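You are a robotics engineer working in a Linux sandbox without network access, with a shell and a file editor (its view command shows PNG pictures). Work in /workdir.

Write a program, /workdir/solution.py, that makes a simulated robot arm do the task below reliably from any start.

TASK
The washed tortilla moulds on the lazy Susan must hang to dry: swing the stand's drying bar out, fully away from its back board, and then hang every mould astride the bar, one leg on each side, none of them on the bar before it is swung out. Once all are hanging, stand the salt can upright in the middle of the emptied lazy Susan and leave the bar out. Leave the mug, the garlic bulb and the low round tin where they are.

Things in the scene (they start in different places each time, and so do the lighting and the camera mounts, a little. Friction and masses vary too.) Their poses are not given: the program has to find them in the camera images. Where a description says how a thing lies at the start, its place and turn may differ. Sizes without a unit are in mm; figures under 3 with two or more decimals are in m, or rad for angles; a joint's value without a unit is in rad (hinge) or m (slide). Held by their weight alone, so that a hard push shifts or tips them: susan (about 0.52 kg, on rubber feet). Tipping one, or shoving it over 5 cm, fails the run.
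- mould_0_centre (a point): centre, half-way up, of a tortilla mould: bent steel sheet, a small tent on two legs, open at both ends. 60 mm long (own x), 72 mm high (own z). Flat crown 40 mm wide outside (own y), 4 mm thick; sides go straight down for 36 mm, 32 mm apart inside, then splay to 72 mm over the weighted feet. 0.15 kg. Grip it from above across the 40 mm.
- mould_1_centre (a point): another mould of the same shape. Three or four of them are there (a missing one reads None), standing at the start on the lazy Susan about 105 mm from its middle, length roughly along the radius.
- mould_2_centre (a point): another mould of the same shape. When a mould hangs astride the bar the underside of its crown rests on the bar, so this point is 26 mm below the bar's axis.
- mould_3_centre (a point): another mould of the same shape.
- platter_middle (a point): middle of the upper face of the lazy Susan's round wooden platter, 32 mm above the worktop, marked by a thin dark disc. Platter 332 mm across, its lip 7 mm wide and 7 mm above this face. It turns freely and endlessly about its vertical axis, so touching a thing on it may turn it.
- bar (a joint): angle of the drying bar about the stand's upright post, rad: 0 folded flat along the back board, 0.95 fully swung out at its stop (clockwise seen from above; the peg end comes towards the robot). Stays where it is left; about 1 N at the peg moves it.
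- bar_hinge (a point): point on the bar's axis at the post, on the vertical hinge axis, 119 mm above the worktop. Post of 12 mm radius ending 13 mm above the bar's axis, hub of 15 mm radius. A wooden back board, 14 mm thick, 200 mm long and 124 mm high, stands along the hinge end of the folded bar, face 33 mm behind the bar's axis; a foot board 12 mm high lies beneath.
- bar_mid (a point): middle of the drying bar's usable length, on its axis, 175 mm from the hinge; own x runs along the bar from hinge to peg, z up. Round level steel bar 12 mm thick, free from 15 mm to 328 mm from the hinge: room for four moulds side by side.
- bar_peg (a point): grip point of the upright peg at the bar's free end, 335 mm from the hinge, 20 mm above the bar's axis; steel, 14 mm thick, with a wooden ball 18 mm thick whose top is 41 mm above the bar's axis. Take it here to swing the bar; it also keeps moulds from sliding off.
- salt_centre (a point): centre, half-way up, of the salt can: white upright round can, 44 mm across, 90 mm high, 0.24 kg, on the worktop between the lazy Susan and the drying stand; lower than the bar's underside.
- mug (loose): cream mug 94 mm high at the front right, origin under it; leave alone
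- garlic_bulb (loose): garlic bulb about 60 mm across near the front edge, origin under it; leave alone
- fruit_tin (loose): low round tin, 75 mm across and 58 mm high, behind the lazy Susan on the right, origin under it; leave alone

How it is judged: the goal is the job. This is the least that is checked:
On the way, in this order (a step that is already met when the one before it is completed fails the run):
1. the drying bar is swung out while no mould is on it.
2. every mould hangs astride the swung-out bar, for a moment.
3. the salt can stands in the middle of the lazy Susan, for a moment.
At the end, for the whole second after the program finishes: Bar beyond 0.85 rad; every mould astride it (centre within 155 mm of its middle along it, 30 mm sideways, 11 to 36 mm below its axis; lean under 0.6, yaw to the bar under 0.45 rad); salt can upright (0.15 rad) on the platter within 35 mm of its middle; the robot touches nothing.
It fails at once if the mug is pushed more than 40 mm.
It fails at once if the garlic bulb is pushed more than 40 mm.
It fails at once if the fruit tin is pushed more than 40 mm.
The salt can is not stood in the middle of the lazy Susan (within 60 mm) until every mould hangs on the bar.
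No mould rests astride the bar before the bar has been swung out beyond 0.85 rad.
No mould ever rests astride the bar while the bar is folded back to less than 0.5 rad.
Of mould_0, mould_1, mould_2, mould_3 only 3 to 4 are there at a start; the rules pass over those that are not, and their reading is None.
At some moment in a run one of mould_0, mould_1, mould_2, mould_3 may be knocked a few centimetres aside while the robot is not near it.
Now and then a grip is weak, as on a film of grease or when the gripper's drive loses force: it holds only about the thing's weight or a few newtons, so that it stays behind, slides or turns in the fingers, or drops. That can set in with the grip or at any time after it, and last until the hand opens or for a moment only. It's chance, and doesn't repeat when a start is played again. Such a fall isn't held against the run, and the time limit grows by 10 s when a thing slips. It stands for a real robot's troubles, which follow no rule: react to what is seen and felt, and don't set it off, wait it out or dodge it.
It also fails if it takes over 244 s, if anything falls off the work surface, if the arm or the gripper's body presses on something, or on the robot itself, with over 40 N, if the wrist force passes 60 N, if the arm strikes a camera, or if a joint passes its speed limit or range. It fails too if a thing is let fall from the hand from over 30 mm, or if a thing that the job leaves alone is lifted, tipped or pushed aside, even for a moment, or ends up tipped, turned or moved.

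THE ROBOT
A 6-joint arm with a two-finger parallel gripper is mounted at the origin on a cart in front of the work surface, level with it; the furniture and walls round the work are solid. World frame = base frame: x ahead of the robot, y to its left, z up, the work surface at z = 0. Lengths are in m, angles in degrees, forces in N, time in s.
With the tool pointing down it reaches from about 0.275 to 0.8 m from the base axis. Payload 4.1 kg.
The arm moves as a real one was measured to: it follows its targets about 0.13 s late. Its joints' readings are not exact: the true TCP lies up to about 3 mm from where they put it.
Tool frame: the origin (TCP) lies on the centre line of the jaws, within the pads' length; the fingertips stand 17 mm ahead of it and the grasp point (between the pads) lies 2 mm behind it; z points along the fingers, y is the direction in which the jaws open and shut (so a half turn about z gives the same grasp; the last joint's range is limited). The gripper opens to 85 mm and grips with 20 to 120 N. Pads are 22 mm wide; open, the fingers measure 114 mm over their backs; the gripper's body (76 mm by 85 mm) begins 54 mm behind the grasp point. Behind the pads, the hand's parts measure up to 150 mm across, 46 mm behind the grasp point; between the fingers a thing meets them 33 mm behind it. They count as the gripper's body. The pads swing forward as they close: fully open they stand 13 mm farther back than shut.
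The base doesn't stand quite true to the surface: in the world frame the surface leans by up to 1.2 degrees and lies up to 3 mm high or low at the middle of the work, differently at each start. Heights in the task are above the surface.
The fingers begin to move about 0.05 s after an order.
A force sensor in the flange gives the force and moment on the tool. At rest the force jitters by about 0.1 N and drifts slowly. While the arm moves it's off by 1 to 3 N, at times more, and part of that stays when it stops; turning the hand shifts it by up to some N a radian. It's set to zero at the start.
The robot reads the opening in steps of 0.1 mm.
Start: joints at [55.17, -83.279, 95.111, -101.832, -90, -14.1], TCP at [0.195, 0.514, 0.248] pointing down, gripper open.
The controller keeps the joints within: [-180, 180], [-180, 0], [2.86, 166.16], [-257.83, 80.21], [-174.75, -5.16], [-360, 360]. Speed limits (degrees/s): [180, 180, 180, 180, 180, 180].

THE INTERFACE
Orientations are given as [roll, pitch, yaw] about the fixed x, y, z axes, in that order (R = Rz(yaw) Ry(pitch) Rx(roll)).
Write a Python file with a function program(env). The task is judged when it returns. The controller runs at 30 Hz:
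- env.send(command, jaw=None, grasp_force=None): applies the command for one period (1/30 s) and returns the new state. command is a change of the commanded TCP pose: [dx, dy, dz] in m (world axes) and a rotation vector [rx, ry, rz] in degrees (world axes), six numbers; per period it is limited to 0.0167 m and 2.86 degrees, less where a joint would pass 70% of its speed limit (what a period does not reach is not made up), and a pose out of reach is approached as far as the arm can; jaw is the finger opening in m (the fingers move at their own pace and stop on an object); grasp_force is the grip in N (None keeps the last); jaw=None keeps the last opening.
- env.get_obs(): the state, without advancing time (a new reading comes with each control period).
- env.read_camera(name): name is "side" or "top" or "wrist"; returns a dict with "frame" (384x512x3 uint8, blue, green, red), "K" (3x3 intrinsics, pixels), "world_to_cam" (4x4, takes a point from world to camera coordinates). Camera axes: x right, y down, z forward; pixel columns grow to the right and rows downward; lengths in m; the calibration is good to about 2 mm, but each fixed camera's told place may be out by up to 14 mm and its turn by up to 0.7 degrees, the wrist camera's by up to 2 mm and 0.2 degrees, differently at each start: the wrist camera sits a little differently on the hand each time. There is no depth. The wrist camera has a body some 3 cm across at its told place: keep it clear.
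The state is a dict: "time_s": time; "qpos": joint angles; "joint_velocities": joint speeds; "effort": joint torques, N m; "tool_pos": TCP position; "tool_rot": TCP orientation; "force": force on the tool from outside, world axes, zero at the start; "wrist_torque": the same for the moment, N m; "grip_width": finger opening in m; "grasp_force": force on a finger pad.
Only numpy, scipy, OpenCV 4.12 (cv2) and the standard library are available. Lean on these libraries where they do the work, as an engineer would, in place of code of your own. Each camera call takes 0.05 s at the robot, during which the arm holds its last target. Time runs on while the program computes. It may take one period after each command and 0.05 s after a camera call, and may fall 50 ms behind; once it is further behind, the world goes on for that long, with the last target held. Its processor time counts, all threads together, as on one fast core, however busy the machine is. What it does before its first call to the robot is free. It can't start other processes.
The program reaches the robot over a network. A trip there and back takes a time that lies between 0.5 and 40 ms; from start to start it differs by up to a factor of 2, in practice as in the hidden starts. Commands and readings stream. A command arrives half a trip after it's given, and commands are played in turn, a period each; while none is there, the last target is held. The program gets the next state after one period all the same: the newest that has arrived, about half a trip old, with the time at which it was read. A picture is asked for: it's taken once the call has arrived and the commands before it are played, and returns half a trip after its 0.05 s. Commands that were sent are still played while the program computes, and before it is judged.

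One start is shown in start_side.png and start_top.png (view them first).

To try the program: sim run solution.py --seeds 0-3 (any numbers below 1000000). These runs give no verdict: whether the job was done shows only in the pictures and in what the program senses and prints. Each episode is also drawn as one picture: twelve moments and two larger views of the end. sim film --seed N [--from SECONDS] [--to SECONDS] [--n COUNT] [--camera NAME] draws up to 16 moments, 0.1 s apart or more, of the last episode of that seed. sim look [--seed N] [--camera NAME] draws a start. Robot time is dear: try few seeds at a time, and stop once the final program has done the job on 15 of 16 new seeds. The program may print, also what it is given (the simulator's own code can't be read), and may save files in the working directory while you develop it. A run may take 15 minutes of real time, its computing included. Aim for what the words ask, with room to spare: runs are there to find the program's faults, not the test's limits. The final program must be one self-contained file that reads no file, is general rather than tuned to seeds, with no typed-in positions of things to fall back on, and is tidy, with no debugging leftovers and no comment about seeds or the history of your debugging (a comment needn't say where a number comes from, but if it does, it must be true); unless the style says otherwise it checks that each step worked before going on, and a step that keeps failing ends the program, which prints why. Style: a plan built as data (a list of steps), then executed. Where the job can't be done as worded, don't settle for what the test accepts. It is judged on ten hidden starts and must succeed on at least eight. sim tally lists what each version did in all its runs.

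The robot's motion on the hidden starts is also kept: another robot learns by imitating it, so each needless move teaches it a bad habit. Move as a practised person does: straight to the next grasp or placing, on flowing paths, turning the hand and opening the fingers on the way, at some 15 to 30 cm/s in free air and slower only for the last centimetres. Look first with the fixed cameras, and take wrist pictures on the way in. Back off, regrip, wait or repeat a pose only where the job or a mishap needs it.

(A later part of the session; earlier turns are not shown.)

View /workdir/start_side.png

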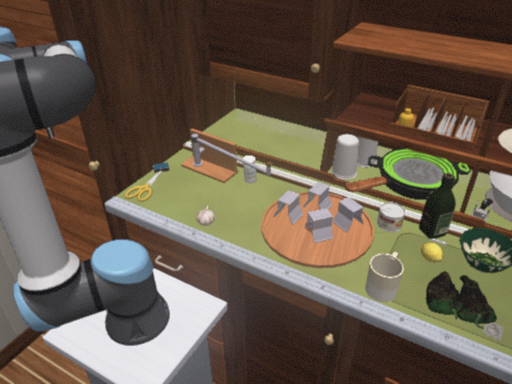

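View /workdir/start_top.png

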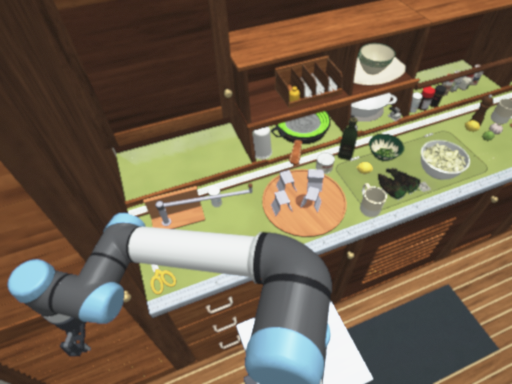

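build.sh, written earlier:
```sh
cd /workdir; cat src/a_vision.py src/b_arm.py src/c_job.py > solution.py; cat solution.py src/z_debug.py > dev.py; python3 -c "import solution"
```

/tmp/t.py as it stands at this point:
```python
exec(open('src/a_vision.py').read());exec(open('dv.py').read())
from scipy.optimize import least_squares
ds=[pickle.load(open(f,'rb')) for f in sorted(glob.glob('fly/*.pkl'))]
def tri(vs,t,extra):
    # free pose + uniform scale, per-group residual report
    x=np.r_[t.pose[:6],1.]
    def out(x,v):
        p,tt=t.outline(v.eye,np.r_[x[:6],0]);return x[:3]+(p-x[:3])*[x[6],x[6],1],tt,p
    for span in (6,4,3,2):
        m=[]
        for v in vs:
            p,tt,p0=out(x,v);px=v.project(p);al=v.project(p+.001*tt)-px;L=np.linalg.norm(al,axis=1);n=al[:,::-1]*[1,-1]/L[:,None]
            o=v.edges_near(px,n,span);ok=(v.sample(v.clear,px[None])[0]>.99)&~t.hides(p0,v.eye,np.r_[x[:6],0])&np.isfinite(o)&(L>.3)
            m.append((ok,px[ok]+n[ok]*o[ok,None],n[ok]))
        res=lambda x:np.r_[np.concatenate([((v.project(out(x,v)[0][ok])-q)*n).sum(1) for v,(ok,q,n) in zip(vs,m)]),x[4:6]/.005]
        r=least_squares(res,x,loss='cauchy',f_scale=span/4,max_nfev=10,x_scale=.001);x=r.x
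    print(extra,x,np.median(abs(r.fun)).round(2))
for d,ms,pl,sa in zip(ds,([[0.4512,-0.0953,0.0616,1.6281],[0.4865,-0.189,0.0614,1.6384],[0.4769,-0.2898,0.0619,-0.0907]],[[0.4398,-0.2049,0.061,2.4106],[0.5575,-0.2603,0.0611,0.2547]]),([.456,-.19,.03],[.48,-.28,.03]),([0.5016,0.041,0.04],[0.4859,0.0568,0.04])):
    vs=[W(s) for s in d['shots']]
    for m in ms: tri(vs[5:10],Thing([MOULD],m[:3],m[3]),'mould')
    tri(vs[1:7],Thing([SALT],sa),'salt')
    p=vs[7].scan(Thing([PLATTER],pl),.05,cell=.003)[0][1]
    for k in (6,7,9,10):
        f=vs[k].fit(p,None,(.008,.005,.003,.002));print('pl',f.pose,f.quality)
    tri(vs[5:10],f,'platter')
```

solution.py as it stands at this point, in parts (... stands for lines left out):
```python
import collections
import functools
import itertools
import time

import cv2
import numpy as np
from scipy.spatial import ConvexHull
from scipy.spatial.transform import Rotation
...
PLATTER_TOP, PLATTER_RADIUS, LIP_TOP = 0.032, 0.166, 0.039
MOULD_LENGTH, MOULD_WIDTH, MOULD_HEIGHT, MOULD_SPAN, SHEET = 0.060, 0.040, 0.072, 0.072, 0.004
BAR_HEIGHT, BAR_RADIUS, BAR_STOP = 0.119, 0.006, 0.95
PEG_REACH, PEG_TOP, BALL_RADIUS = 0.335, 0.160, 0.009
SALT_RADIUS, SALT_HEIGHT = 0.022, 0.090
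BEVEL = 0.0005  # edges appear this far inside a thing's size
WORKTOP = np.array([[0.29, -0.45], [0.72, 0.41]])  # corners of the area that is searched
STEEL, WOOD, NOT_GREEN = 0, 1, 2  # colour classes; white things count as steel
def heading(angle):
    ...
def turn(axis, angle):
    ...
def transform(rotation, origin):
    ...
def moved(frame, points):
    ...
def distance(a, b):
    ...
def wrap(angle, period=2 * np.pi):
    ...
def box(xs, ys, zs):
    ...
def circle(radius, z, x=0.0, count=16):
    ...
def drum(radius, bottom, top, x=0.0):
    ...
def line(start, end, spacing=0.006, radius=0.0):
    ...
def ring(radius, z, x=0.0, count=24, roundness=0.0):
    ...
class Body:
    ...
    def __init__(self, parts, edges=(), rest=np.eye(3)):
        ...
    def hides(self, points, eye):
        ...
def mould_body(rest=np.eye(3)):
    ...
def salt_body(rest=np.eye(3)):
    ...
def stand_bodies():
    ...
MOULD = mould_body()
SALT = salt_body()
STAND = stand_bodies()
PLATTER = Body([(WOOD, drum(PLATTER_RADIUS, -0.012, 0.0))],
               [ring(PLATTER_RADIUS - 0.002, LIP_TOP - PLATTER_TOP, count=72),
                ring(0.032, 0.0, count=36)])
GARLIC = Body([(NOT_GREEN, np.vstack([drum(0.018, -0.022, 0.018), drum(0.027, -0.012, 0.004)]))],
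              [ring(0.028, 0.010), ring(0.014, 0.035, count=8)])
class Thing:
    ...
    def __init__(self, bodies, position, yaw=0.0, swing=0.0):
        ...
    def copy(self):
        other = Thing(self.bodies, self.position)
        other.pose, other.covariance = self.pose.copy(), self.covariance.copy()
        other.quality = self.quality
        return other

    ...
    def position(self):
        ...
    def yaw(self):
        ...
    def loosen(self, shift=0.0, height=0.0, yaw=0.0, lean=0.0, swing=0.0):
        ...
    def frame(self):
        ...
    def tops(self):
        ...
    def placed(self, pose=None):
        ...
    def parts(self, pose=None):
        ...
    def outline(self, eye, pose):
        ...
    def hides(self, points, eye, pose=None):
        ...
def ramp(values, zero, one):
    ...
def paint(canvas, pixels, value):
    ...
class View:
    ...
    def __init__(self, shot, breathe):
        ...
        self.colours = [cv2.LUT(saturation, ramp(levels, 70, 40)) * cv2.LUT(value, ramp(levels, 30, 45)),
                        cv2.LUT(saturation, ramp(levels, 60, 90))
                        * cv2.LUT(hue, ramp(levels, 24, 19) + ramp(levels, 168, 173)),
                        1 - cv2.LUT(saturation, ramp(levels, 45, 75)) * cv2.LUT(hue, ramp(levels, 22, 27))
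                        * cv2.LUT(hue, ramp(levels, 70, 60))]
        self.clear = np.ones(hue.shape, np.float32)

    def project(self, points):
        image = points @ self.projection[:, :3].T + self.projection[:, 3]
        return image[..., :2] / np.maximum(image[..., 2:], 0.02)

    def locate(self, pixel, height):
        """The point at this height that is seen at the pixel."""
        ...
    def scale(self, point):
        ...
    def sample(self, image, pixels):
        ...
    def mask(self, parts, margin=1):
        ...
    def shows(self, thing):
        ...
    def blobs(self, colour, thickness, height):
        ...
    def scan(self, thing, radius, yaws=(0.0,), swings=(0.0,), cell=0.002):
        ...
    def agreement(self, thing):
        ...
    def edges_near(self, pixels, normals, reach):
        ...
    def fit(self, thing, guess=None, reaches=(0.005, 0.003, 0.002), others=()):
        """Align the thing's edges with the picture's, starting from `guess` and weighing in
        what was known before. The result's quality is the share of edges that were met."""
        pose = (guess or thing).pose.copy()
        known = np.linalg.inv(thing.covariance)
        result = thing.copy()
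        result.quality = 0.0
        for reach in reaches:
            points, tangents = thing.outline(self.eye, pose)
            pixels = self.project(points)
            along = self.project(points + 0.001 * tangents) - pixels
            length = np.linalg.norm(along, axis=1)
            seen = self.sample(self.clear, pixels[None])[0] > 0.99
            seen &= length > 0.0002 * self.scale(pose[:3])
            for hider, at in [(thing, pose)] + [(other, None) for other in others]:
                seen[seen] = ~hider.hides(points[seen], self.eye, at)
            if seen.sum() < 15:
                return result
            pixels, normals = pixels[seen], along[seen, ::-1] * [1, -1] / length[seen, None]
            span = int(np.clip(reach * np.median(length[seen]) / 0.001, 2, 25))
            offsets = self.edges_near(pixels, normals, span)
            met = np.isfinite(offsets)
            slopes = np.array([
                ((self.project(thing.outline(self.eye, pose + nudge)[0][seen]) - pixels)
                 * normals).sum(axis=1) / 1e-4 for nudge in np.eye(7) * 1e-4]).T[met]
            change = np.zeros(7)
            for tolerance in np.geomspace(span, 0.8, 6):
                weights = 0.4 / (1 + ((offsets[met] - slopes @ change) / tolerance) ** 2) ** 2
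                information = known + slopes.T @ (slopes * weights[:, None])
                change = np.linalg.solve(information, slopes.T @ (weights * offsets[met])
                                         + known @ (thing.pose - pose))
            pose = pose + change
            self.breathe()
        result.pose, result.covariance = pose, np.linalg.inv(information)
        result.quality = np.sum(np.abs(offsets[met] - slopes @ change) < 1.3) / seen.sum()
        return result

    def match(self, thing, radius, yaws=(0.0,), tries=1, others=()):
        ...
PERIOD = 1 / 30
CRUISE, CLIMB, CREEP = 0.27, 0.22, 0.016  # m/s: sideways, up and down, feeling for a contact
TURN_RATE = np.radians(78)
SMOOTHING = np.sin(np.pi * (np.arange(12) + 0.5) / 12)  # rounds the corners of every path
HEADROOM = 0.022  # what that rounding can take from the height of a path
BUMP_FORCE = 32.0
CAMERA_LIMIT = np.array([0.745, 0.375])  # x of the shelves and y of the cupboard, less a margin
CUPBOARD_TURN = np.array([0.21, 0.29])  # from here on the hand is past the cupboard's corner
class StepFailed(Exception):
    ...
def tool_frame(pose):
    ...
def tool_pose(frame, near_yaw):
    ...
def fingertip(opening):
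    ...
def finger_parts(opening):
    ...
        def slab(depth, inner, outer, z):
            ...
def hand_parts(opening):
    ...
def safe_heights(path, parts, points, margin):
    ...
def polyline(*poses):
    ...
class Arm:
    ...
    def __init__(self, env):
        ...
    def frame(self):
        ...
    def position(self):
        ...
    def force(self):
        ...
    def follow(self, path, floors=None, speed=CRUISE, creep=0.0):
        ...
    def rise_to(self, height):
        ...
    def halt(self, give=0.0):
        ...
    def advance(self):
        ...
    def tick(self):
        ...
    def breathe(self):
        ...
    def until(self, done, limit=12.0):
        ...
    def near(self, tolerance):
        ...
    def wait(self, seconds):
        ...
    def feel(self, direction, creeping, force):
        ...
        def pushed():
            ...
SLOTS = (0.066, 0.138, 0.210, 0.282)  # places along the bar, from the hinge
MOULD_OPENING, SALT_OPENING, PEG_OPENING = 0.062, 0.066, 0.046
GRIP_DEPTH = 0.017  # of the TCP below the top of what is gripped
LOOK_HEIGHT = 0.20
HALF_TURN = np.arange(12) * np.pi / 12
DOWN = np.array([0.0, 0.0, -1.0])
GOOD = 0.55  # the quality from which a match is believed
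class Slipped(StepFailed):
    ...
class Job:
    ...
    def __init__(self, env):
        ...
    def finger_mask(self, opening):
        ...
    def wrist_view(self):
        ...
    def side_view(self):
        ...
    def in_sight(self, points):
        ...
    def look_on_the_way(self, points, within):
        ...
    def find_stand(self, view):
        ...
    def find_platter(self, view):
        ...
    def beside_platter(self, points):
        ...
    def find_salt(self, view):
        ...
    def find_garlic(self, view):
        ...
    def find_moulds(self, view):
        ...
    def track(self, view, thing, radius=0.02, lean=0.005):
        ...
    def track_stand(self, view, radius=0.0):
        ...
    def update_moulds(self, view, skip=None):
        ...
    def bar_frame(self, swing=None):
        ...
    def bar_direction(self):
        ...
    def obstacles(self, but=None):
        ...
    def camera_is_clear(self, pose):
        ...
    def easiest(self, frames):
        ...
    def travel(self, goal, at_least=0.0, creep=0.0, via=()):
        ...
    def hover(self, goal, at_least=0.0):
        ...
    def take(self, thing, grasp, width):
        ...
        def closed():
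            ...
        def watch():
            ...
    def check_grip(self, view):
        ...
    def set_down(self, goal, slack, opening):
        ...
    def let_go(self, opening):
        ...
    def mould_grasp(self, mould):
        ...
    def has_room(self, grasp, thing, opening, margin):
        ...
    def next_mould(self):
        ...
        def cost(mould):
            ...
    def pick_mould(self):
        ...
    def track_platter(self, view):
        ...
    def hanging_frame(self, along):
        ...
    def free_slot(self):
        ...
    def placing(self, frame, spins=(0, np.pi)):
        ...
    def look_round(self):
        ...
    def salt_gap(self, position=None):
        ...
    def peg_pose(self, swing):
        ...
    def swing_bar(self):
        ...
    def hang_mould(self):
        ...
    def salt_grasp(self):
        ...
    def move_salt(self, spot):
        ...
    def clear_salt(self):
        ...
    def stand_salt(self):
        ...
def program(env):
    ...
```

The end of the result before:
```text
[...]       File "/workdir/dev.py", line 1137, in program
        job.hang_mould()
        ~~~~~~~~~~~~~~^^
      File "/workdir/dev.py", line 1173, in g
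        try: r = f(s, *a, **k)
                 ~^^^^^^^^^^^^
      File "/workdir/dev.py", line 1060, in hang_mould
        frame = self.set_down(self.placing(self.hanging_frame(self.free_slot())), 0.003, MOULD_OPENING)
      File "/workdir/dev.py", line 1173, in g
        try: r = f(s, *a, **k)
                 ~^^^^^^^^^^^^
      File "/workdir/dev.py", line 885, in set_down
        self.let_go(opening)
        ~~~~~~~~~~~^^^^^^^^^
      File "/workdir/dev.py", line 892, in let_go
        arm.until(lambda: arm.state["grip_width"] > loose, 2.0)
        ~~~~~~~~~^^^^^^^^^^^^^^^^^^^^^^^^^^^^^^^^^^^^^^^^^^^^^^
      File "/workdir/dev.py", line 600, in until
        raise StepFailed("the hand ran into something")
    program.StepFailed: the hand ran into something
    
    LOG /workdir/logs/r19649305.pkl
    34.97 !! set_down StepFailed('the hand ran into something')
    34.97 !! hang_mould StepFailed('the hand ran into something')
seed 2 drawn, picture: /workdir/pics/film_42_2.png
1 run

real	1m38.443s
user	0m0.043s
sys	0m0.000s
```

```bash
cd /workdir; f=logs/r19649305.pkl; python3 show.py $f; python3 show.py $f t 34.0 35; python3 show.py $f 'range(4,24)'; python3 show.py $f p
```

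View /tmp/a.png

View /tmp/p.png

```text
0.47 find_stand #1 stand[ 0.6692  0.345   0.119  -1.5502  0.      0.      0.0513] q0.00 
0.50 find_platter #1 platter[ 0.4758 -0.2815  0.032   0.      0.      0.      0.    ] q0.00 
0.67 find_salt #1 salt[0.5109 0.0803 0.045  0.     0.     0.     0.    ] q0.00 
0.70 find_garlic #1 other[0.3973 0.0846 0.022  0.     0.     0.     0.    ] q0.00 
1.23 find_moulds #1 [mould[ 0.4221 -0.3304  0.068   1.6486  0.0005 -0.0011  0.    ] q0.87, mould[ 0.455  -0.189   0.0684  2.3945  0.0012 -0.001   0.    ] q0.83, mould[ 0.5329 -0.3617  0.068   0.2892  0.0015 -0.0019  0.    ] q0.74, mould[ 0.5699 -0.2436  0.0678  0.2618  0.003   0.0008  0.    ] q0.65] 
2.76 track_stand #2 True stand[ 0.6444  0.3149  0.117  -1.5319 -0.0044  0.001   0.0783] q0.88
2.76 look_round #2 None (array([-0.0256, -0.0301, -0.    ]), np.float64(0.053400393487719626))
2.76 >> swing_bar
3.48 track_stand #3 True stand[ 0.6395  0.3152  0.1218 -1.5307  0.006  -0.0107  0.0691] q0.96
4.03 track_stand #4 True stand[ 0.6391  0.3148  0.1229 -1.5296  0.0069 -0.0117  0.0681] q0.94
4.06 track #4 salt[ 0.4893  0.0562  0.0437  0.      0.0106 -0.0059  0.    ] q0.80 
7.09 feel #4 True (array([-0.0003,  0.0004, -0.    ]), array([ 5.1744, -7.0749, -1.2331]))
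7.71 track_stand #5 True stand[ 0.6375  0.3143  0.1248 -1.5268  0.0108 -0.0107  0.9529] q1.00
7.71 swing_bar #5 None 
7.71 >> hang_mould
8.93 track #6 mould[ 0.4401 -0.2031  0.066   2.4055  0.0014  0.0011  0.    ] q0.96 
8.93 find_moulds #6 [] 
8.96 track_platter #6 None platter[ 0.4629 -0.2938  0.03    0.      0.      0.      0.    ] q0.00
10.19 take #6 None (array([-0.   ,  0.   ,  0.019]), 0.039515999999999996, 46.118651144206524)
10.81 check_grip #7 True (array([-0.0017,  0.0004,  0.0196]), array([ 0.0257,  0.0262, -0.9993]), np.float64(0.7))
12.39 check_grip #8 True (array([-0.0022,  0.0001,  0.0207]), array([ 0.0481,  0.0223, -0.9986]), np.float64(0.63))
12.43 track_stand #8 True stand[ 0.6367  0.3155  0.1247 -1.5256  0.0113 -0.0093  0.9511] q0.76
13.56 feel #8 True (array([ 0.    ,  0.    , -0.0005]), array([-2.2612, -1.2134,  5.305 ]))
13.72 set_down #8 [0.5849 0.2751 0.0977] 
14.34 track #9 mould[ 0.5847  0.2746  0.0964 -2.4823 -0.0043  0.021   0.    ] q0.83 
14.34 hang_mould #9 None 
14.34 >> hang_mould
16.45 track #10 mould[ 0.5572 -0.2585  0.0674  0.264   0.0056 -0.0005  0.    ] q0.74 
16.45 track #10 mould[ 0.5229 -0.3753  0.0643  0.3221 -0.0067  0.0007  0.    ] q0.80 
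16.45 find_moulds #10 [] 
17.55 take #10 None (array([0.   , 0.   , 0.019]), 0.039368, 45.87505638599396)
18.19 check_grip #11 True (array([0.0002, 0.0006, 0.0176]), array([ 0.0342,  0.0022, -0.9994]), np.float64(0.61))
19.60 check_grip #12 True (array([0.0005, 0.0006, 0.017 ]), array([ 0.034 ,  0.0003, -0.9994]), np.float64(0.66))
19.63 track_stand #12 True stand[ 0.6368  0.3153  0.1249 -1.5255  0.0109 -0.0098  0.9519] q0.93
20.57 feel #12 True (array([ 0.    ,  0.    , -0.0005]), array([-4.0359, -1.9718, 17.6498]))
20.73 set_down #12 [0.5285 0.2305 0.1015] 
21.38 track #13 mould[ 0.5273  0.2286  0.0955 -2.491  -0.0071  0.0144  0.    ] q0.71 
21.38 hang_mould #13 None 
21.38 >> hang_mould
23.42 track #14 mould[ 0.5233 -0.3753  0.0644  0.3281 -0.0071 -0.      0.    ] q0.82 
23.55 find_moulds #14 [mould[ 0.411  -0.3449  0.0647  1.6817 -0.0013  0.0011  0.    ] q0.63] 
24.68 take #14 None (array([0.   , 0.   , 0.019]), 0.039515999999999996, 46.12152613699436)
25.29 check_grip #15 True (array([-0.0014, -0.0001,  0.02  ]), array([ 0.0329,  0.0195, -0.9993]), np.float64(0.71))
26.97 check_grip #16 True (array([-0.0017,  0.0003,  0.0195]), array([ 0.044 ,  0.0245, -0.9987]), np.float64(0.71))
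27.00 track_stand #16 True stand[ 0.6368  0.3153  0.1249 -1.5254  0.0109 -0.0099  0.9514] q1.00
28.07 feel #16 True (array([ 0.    ,  0.    , -0.0005]), array([-1.2573, -1.2748,  3.4003]))
28.23 set_down #16 [0.4717 0.1861 0.0974] 
28.84 track #17 mould[ 0.4714  0.1857  0.0944 -2.4933 -0.0101  0.0199  0.    ] q0.84 
28.84 hang_mould #17 None 
28.84 >> hang_mould
30.62 track #18 mould[ 0.414  -0.3457  0.065   1.6814 -0.001   0.0036  0.    ] q0.78 
30.75 find_moulds #18 [] 
31.92 take #18 None (array([0.   , 0.   , 0.019]), 0.039368, 45.935577750205994)
32.52 check_grip #19 True (array([0.0017, 0.0007, 0.0176]), array([-0.0039, -0.0081, -1.    ]), np.float64(0.6))
34.03 check_grip #20 True (array([0.003 , 0.0007, 0.015 ]), array([ 0.0309, -0.0051, -0.9995]), np.float64(0.65))
34.07 track_stand #20 True stand[ 0.6374  0.3157  0.1244 -1.5255  0.0107 -0.0101  0.9497] q0.86
34.97 feel #20 True (array([ 0.    ,  0.    , -0.0005]), array([-7.1676, -4.7229, 33.8398]))
34.97 !! set_down StepFailed('the hand ran into something')
34.97 !! hang_mould StepFailed('the hand ran into something')
34.000 [0.4134 0.0997 0.2365] [0.4137 0.0794 0.237 ] [-1.2  1.4 -1.6] 0.0 0.0394 45.5
34.033 [0.4134 0.1081 0.2354] [0.4136 0.0841 0.2369] [-0.1 -0.1 -2.6] 0.0 0.0394 45.5
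34.067 [0.4134 0.1158 0.2335] [0.4135 0.0886 0.2368] [ 0.4 -2.   0.3] 0.0 0.0394 45.5
34.100 [0.4133 0.1226 0.2309] [0.4136 0.094  0.2365] [ 0.6 -0.7 -0.2] 0.0 0.0394 45.5
34.133 [0.4133 0.1283 0.2276] [0.4136 0.1004 0.2358] [-0.4 -1.5  1.1] 0.0 0.0394 45.5
34.167 [0.4132 0.1328 0.2235] [0.4137 0.1071 0.2346] [-0.3 -0.5  0.3] 0.0 0.0394 45.5
34.200 [0.4132 0.1361 0.2187] [0.4137 0.1137 0.2327] [ 0.5 -0.6 -0. ] 0.0 0.0394 45.5
34.233 [0.4131 0.1383 0.2133] [0.4137 0.1199 0.2302] [ 1.9 -1.4 -0.9] 0.0 0.0394 45.5
34.267 [0.413  0.1396 0.2073] [0.4136 0.1253 0.227 ] [ 2.8 -0.7 -0.1] 0.0 0.0394 45.5
34.300 [0.4129 0.1401 0.201 ] [0.4136 0.1298 0.2231] [1.  0.3 0.6] 0.0 0.0394 45.5
34.333 [0.4129 0.1401 0.1945] [0.4135 0.1333 0.2185] [-0.7  0.2  1. ] 0.0 0.0394 45.5
34.367 [0.4128 0.14   0.1879] [0.4134 0.1358 0.2133] [-1.8  1.1  1. ] 0.0 0.0394 45.5
34.400 [0.4128 0.1399 0.1811] [0.4133 0.1375 0.2076] [-1.   0.2  0.1] 0.0 0.0394 45.4
34.433 [0.4127 0.1399 0.1741] [0.4132 0.1386 0.2016] [-0.3  0.3 -0.3] 0.0 0.0394 45.4
34.467 [0.4127 0.1399 0.1669] [0.4131 0.1392 0.1953] [-0.5 -0.5 -2. ] 0.0 0.0394 45.4
34.500 [0.4127 0.1399 0.1595] [0.4131 0.1395 0.1888] [-0.4 -0.  -1.7] 0.0 0.0394 45.4
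34.533 [0.4127 0.1399 0.1523] [0.4131 0.1396 0.1821] [-1.   0.3 -0.6] 0.0 0.0394 45.4
34.567 [0.4127 0.1399 0.1452] [0.413  0.1397 0.1751] [-1.   1.4 -1.3] 0.0 0.0394 45.4
34.600 [0.4127 0.1399 0.1386] [0.413  0.1398 0.1681] [-1.5 -0.  -0.1] 0.0 0.0394 45.4
34.633 [0.4127 0.1399 0.1326] [0.413  0.1398 0.1609] [-1.2  0.3 -1.9] 0.0 0.0394 45.4
34.667 [0.4127 0.1399 0.1273] [0.413  0.1398 0.1539] [ 0.2 -0.6 -2.8] 0.0 0.0394 45.4
34.700 [0.4127 0.1399 0.123 ] [0.4129 0.1398 0.1471] [-0.7 -0.9 -3.6] 0.0 0.0394 45.4
34.733 [0.4127 0.1399 0.1194] [0.4129 0.1399 0.1407] [-1.4 -0.9 -3.2] 0.0 0.0394 45.4
34.767 [0.4127 0.1399 0.1168] [0.4128 0.1398 0.1348] [-0.5 -1.5 -1.8] 0.0 0.0394 45.4
34.800 [0.4127 0.1399 0.1149] [0.4127 0.1399 0.1297] [ 1.4 -1.9 -1.6] 0.0 0.0394 45.4
34.833 [0.4127 0.1399 0.1136] [0.4126 0.1399 0.1252] [-0.3 -1.  -2.1] 0.0 0.0394 45.4
34.867 [0.4127 0.1399 0.1128] [0.4126 0.1399 0.1216] [-0.4 -1.8 -1.6] 0.0 0.0394 45.4
34.900 [0.4127 0.1399 0.1122] [0.4125 0.1398 0.1187] [-1.5 -1.  -2.9] 0.0 0.0394 45.4
34.933 [0.4127 0.1399 0.1117] [0.4125 0.1399 0.1165] [-1.4 -0.9 -0.8] 0.0 0.0394 45.6
34.967 [0.4127 0.1399 0.1111] [0.4129 0.1397 0.1154] [-7.2 -4.7 33.8] 0.0 0.0395 49.8
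```

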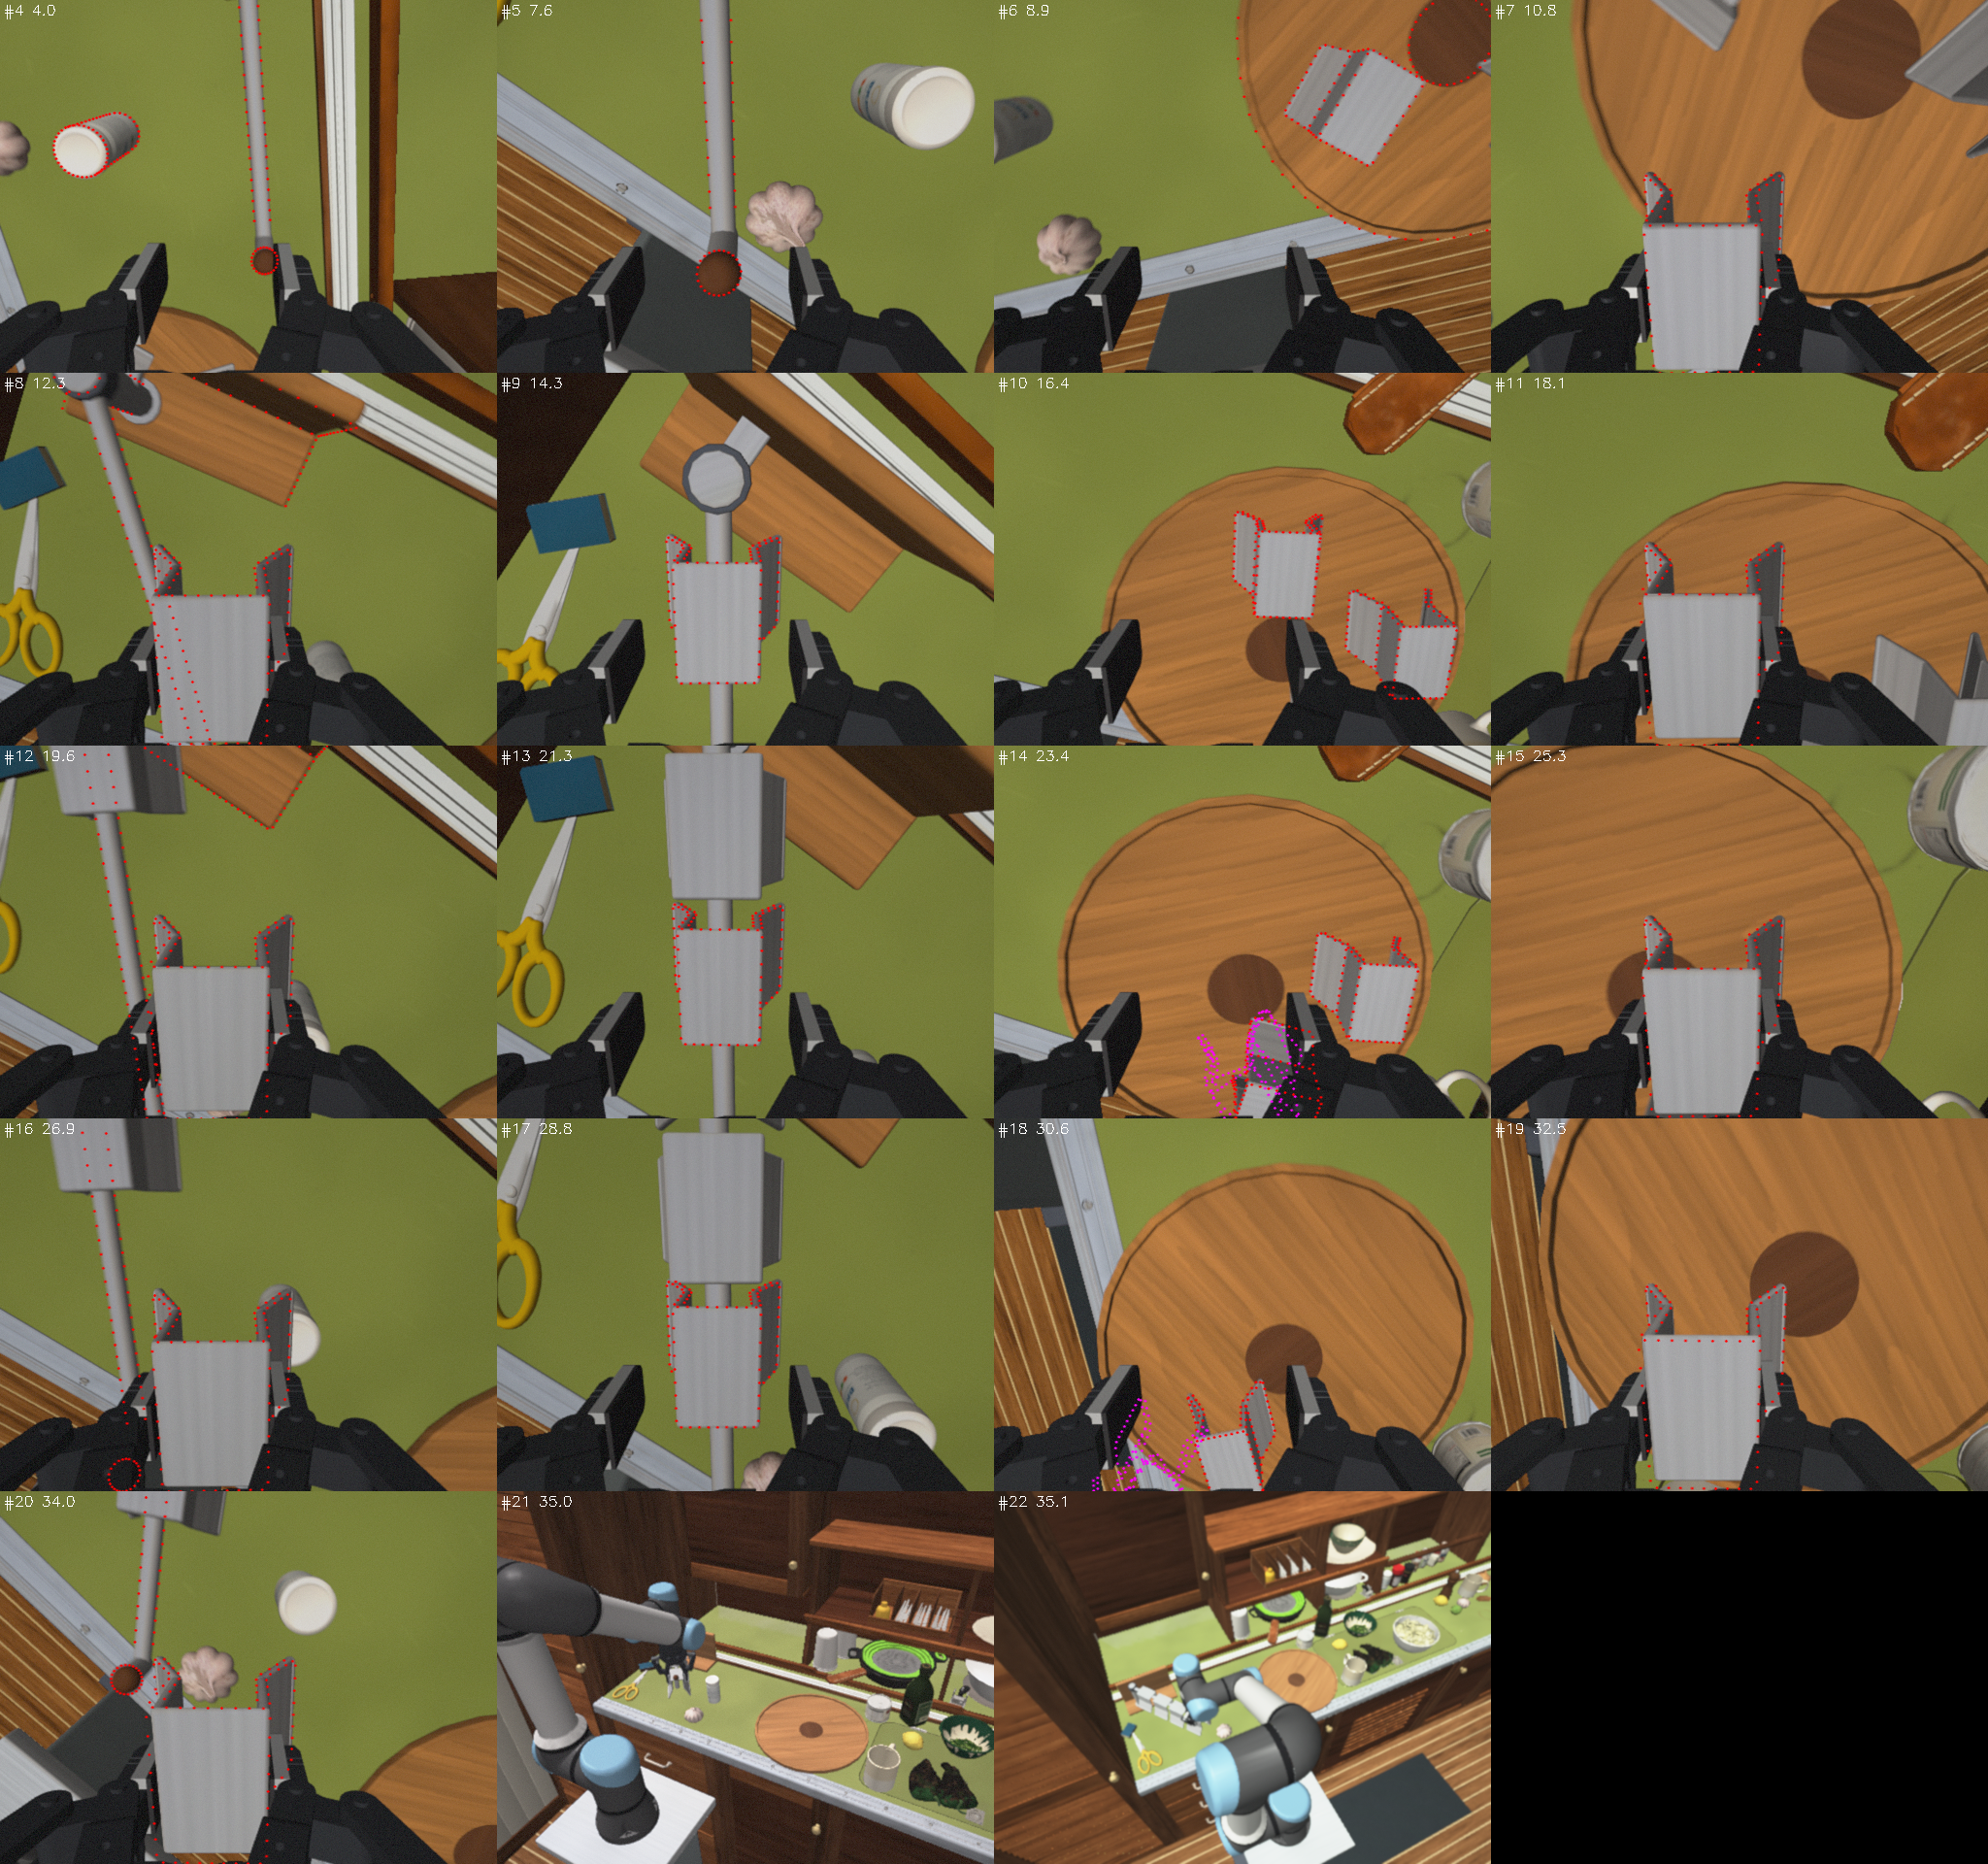

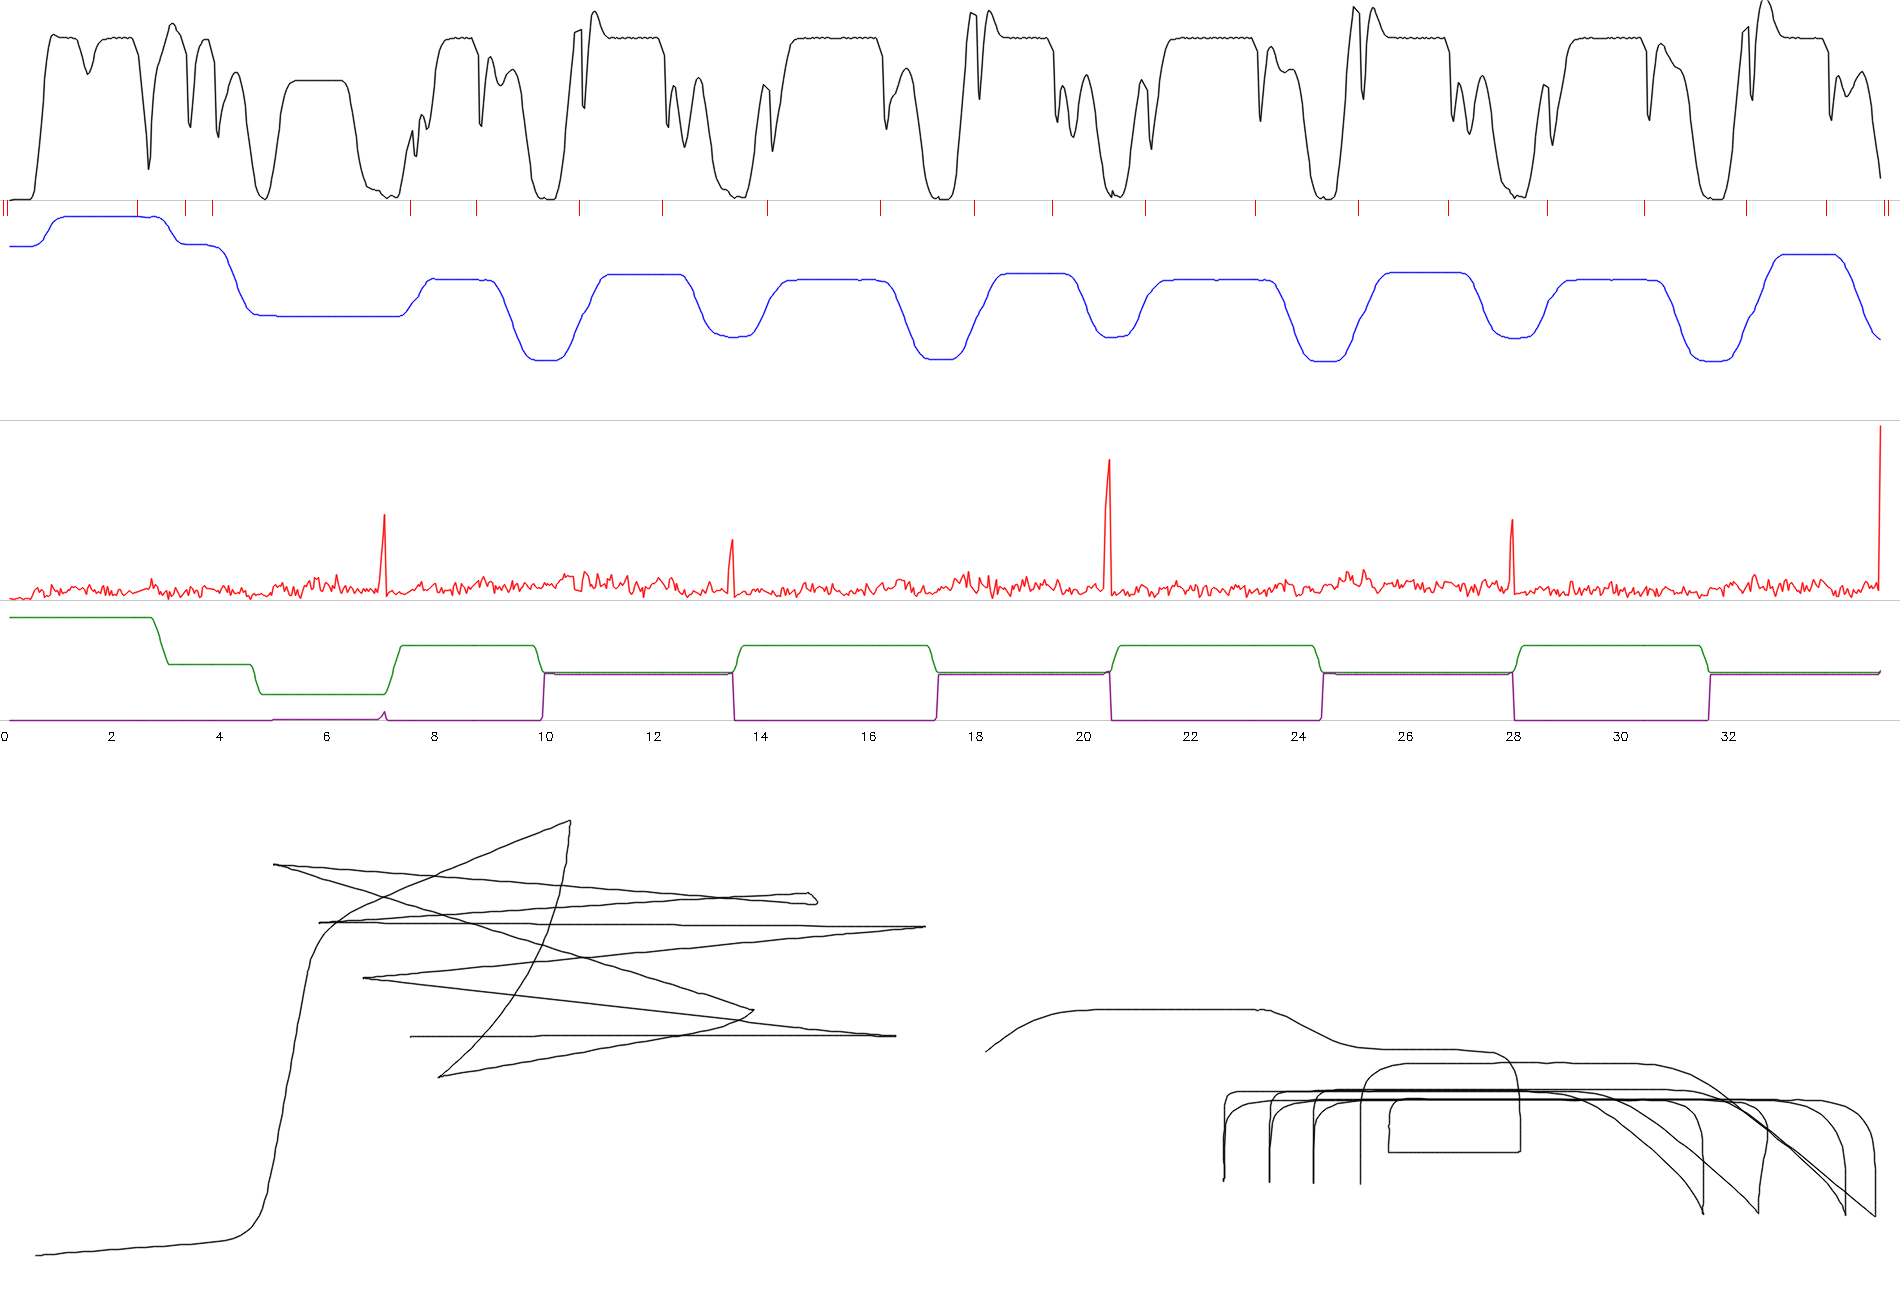

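```bash
cd /workdir; cat > /tmp/t.py <<'E'
exec(open('solution.py').read());exec(open('dv.py').read())
L=pickle.load(open('logs/r19649305.pkl','rb'))
ims=[]
for i in (7,11,19,20,9,13):
    s=L['shots'][i];v=W(s);T=v.camera@CT
    if i in(9,13): p=[f for f in L['fits'] if f[0]==i][-1][2];th=Thing([MOULD],p[:3]);th.pose=p
    else:
        F=T@transform(turn('x',np.pi),(0,0,.019));th=Thing([MOULD],F[:3,3]);th.pose[3:6]=Rotation.from_matrix(F[:3,:3]).as_euler('zxy')
    im=up(s['frame'][160:384,130:330],3.3);draw(im,v,th,3.3,(130,160));ims.append(im)
grid(ims,3)
E
OPENBLAS_NUM_THREADS=1 python3 /tmp/t.py
```

View /tmp/a.png

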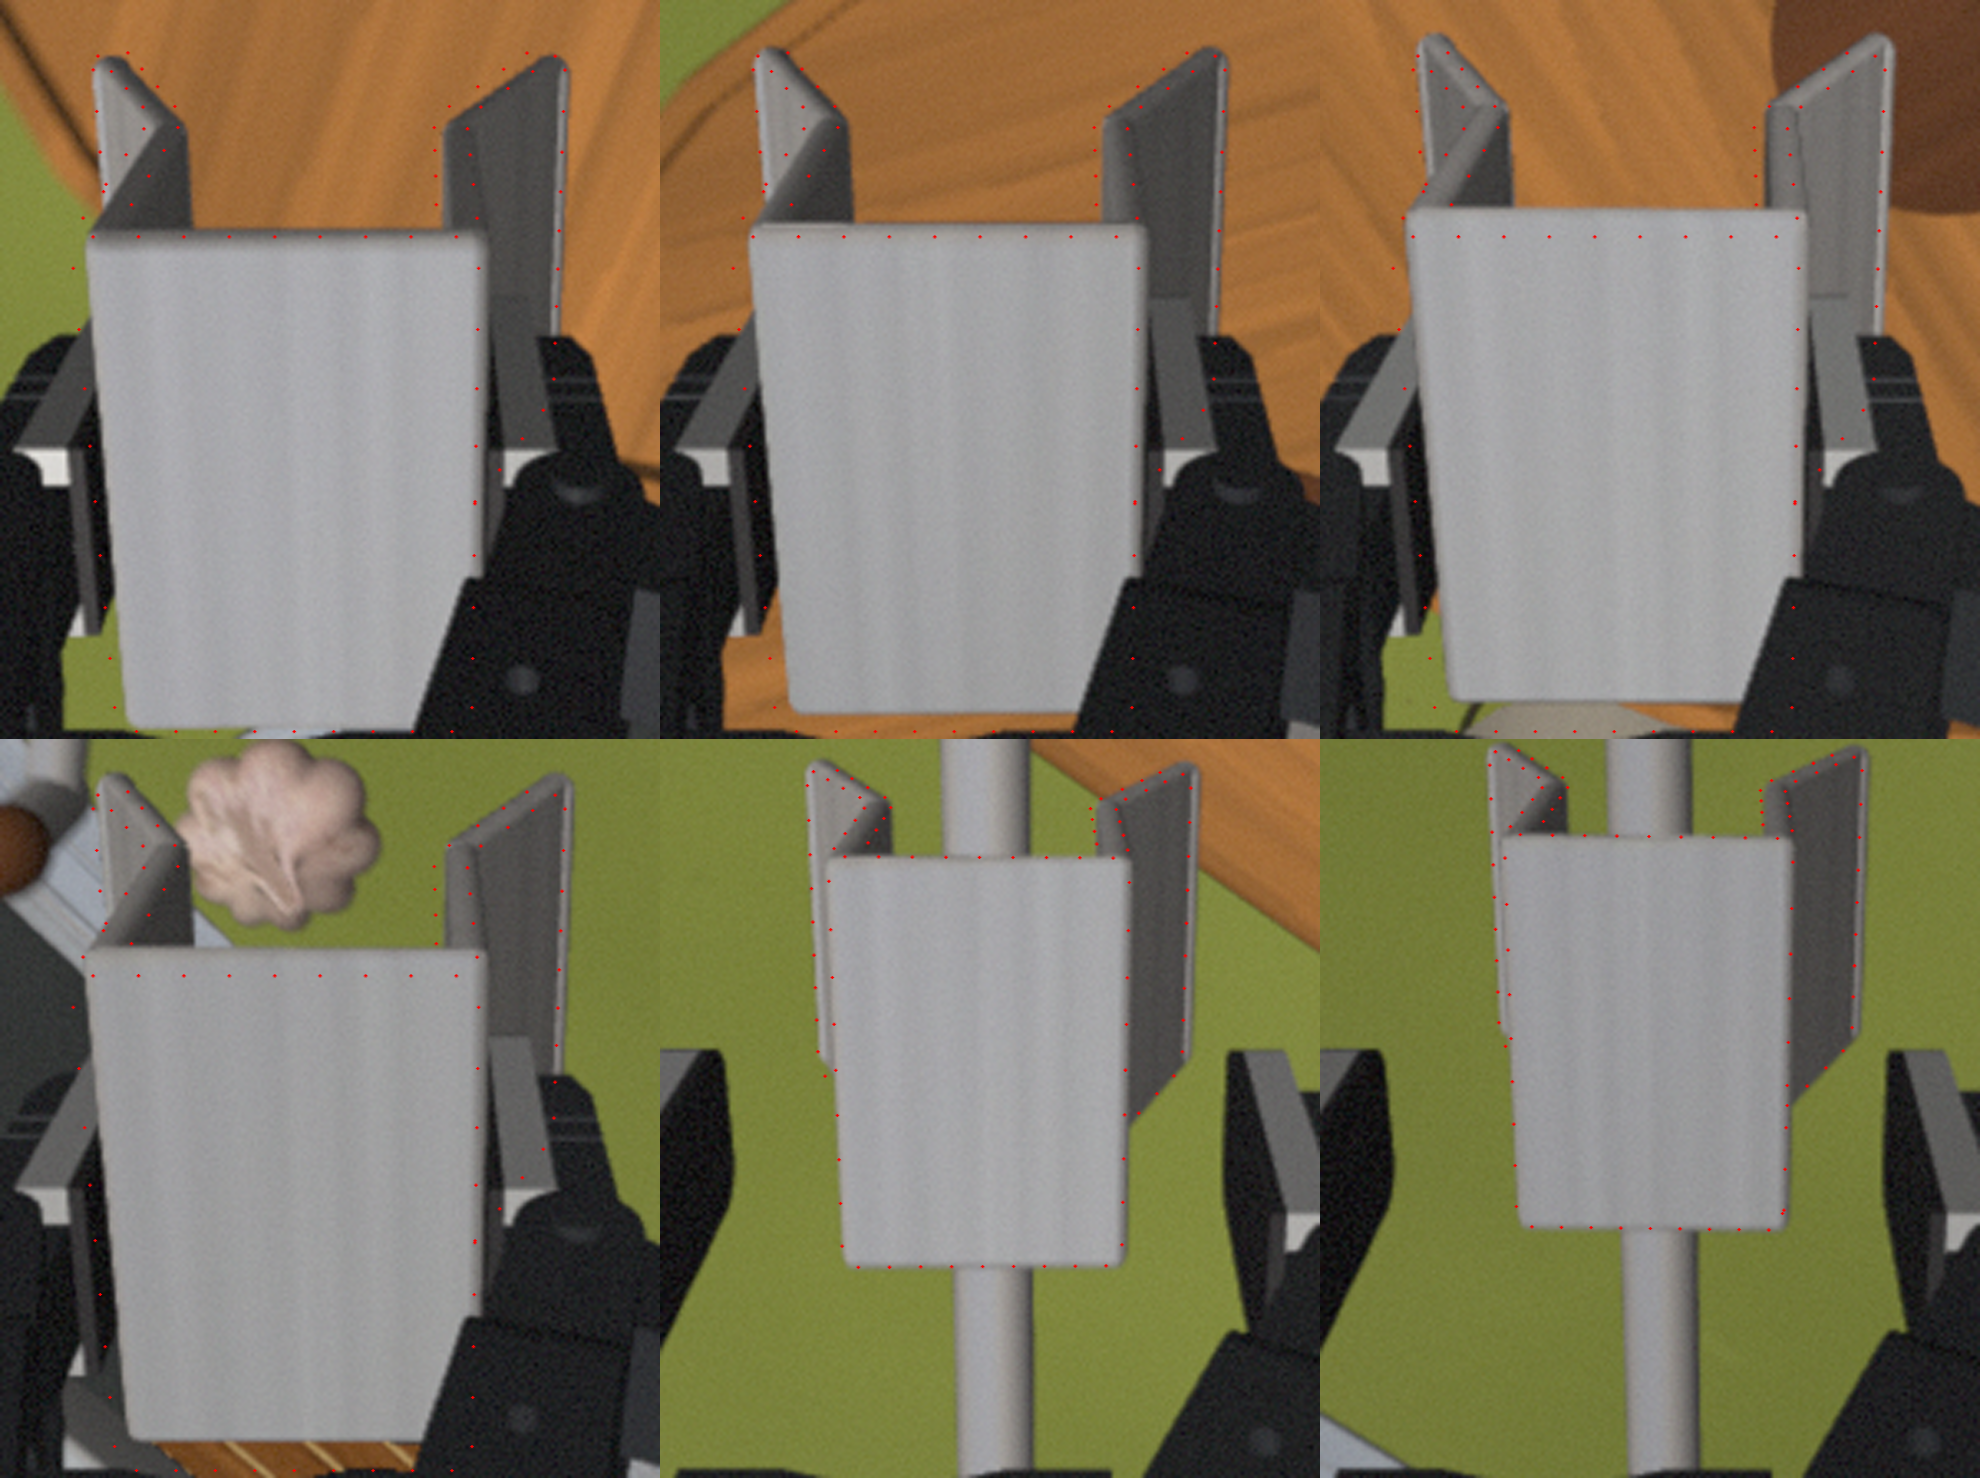

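```bash
cd /workdir; python3 - <<'E'
s=open('src/a_vision.py').read()
s=s.replace("import collections\n","import collections\nimport copy\n")
s=s.replace('''    def project(self, points):''','''    def within(self, frame):
        """The same picture and mask, for things whose poses are given in that frame."""
        view = copy.copy(self)
        view.projection = self.projection @ frame
        view.camera = np.linalg.inv(frame) @ self.camera
        view.eye = view.camera[:3, 3]
        return view

    def project(self, points):''')
s=s.replace('''        other = Thing(self.bodies, self.position)
        other.pose, other.covariance = self.pose.copy(), self.covariance.copy()
        other.quality = self.quality
        return other''','''        other = copy.copy(self)
        other.pose = self.pose.copy()
        return other''')
s=s.replace('''        result.quality = 0.0
        for reach''','''        result.quality = 0.0
        blur = max(0.8, 0.0005 * self.scale(pose[:3]))
        for reach''').replace("np.geomspace(span, 0.8, 6)","np.geomspace(span, blur, 6)").replace("weights = 0.4 / (1","weights = 0.25 / blur ** 2 / (1").replace("@ change) < 1.3)","@ change) < 1.6 * blur)")
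open('src/a_vision.py','w').write(s)
E
sh build.sh
cat > /tmp/t.py <<'E'
exec(open('solution.py').read());exec(open('dv.py').read())
L=pickle.load(open('logs/r19649305.pkl','rb'))
FL=transform(turn('x',np.pi),(0,0,0))
for i in (7,8,11,12,15,16,19,20):
    s=L['shots'][i];v=W(s);v.clear[378:]=0;v=v.within(v.camera@CT@FL)
    for dz,p in ((0,0),(.008,0),(-.005,0),(0,.15)):
        th=Thing([MOULD],(0,0,-.019));th.covariance=np.diag(np.square([.004,.002,.006,.005,.005,.05,.1]))
        g=th.copy();g.pose[2]+=dz;g.pose[5]+=p
        t=time.time();g=v.scan(g,.008,cell=.001)[0][1]
        f=v.fit(th,g,(.004,.003,.002,.0015));print(i,f.pose[:6],round(f.quality,2),round(v.agreement(f),2),round(time.time()-t,3))
E
OPENBLAS_NUM_THREADS=1 python3 /tmp/t.py
```

```text
7 [-0.003   0.0003 -0.0227 -0.      0.0008  0.0253] 0.65 0.95 0.019
7 [-0.0011 -0.0009 -0.0182  0.0001  0.0006  0.0241] 0.83 0.95 0.018
7 [-0.003   0.0003 -0.0227 -0.0001  0.0007  0.026 ] 0.63 0.95 0.016
7 [-0.001  -0.0009 -0.018  -0.0001  0.0006  0.0248] 0.79 0.95 0.017
8 [-0.0031  0.0001 -0.0233  0.0003  0.0012  0.043 ] 0.78 0.91 0.017
8 [ 0.0027  0.0004 -0.0134  0.0006 -0.0007  0.011 ] 0.63 0.89 0.018
8 [-0.0016 -0.0004 -0.0185 -0.0002  0.0003  0.0026] 0.55 0.93 0.017
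8 [-0.001  -0.0006 -0.0171  0.0001  0.0001 -0.0031] 0.6 0.92 0.016
11 [-0.0028  0.0007 -0.022   0.0003  0.0006 -0.0111] 0.56 0.93 0.016
11 [-0.0001 -0.0006 -0.0182 -0.0001  0.0003  0.0335] 0.71 0.93 0.017
11 [-0.0025  0.0002 -0.0239 -0.0002  0.0013  0.0332] 0.79 0.94 0.016
11 [ 0.0011  0.0011 -0.0204  0.0008 -0.0001  0.0114] 0.52 0.89 0.016
12 [-0.0007 -0.0007 -0.0191  0.0004  0.0008 -0.0141] 0.69 0.94 0.016
12 [ 0.0005 -0.0006 -0.0172 -0.0003 -0.0002  0.0317] 0.76 0.92 0.016
12 [-0.0007 -0.0007 -0.0191  0.0004  0.0008 -0.0143] 0.69 0.94 0.017
12 [ 0.0003  0.0008 -0.0216  0.0002 -0.      0.0126] 0.42 0.88 0.016
15 [-0.0028  0.0007 -0.0204  0.0006  0.001  -0.0108] 0.63 0.94 0.016
15 [-0.0005 -0.0006 -0.0171 -0.0003  0.     -0.0107] 0.7 0.97 0.015
15 [-0.0027  0.0003 -0.0226 -0.0006  0.0003  0.0081] 0.57 0.96 0.016
15 [ 0.0015  0.0011 -0.0178  0.0001 -0.0002 -0.004 ] 0.57 0.9 0.015
16 [-0.0006 -0.0007 -0.0175  0.      0.0007 -0.0191] 0.66 0.91 0.016
16 [ 0.0004 -0.0005 -0.0162 -0.0003 -0.0001  0.0296] 0.77 0.9 0.016
16 [-0.0006 -0.0007 -0.0175 -0.      0.0008 -0.02  ] 0.66 0.9 0.016
16 [-0.0035 -0.0006 -0.0169 -0.0006  0.0002 -0.008 ] 0.51 0.86 0.016
19 [ 0.0015 -0.0011 -0.0179 -0.0005  0.0001  0.0028] 0.75 0.96 0.017
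19 [ 0.0014 -0.0011 -0.0186 -0.0002  0.      0.0344] 0.95 0.94 0.016
19 [-0.0004 -0.0005 -0.0236 -0.0008  0.0006  0.0297] 0.95 0.94 0.016
19 [ 0.0011 -0.0012 -0.0219 -0.0002 -0.001   0.0392] 0.75 0.93 0.016
20 [-0.0002 -0.0003 -0.0233 -0.0004  0.0004  0.0257] 0.86 0.87 0.017
20 [ 0.0058 -0.0003 -0.0126  0.0003 -0.0009 -0.0076] 0.65 0.84 0.017
20 [-0.0002 -0.0003 -0.0233 -0.0005  0.0004  0.0258] 0.86 0.87 0.017
20 [ 0.0038  0.0003 -0.0187 -0.0003  0.0004  0.0521] 0.51 0.83 0.017
```

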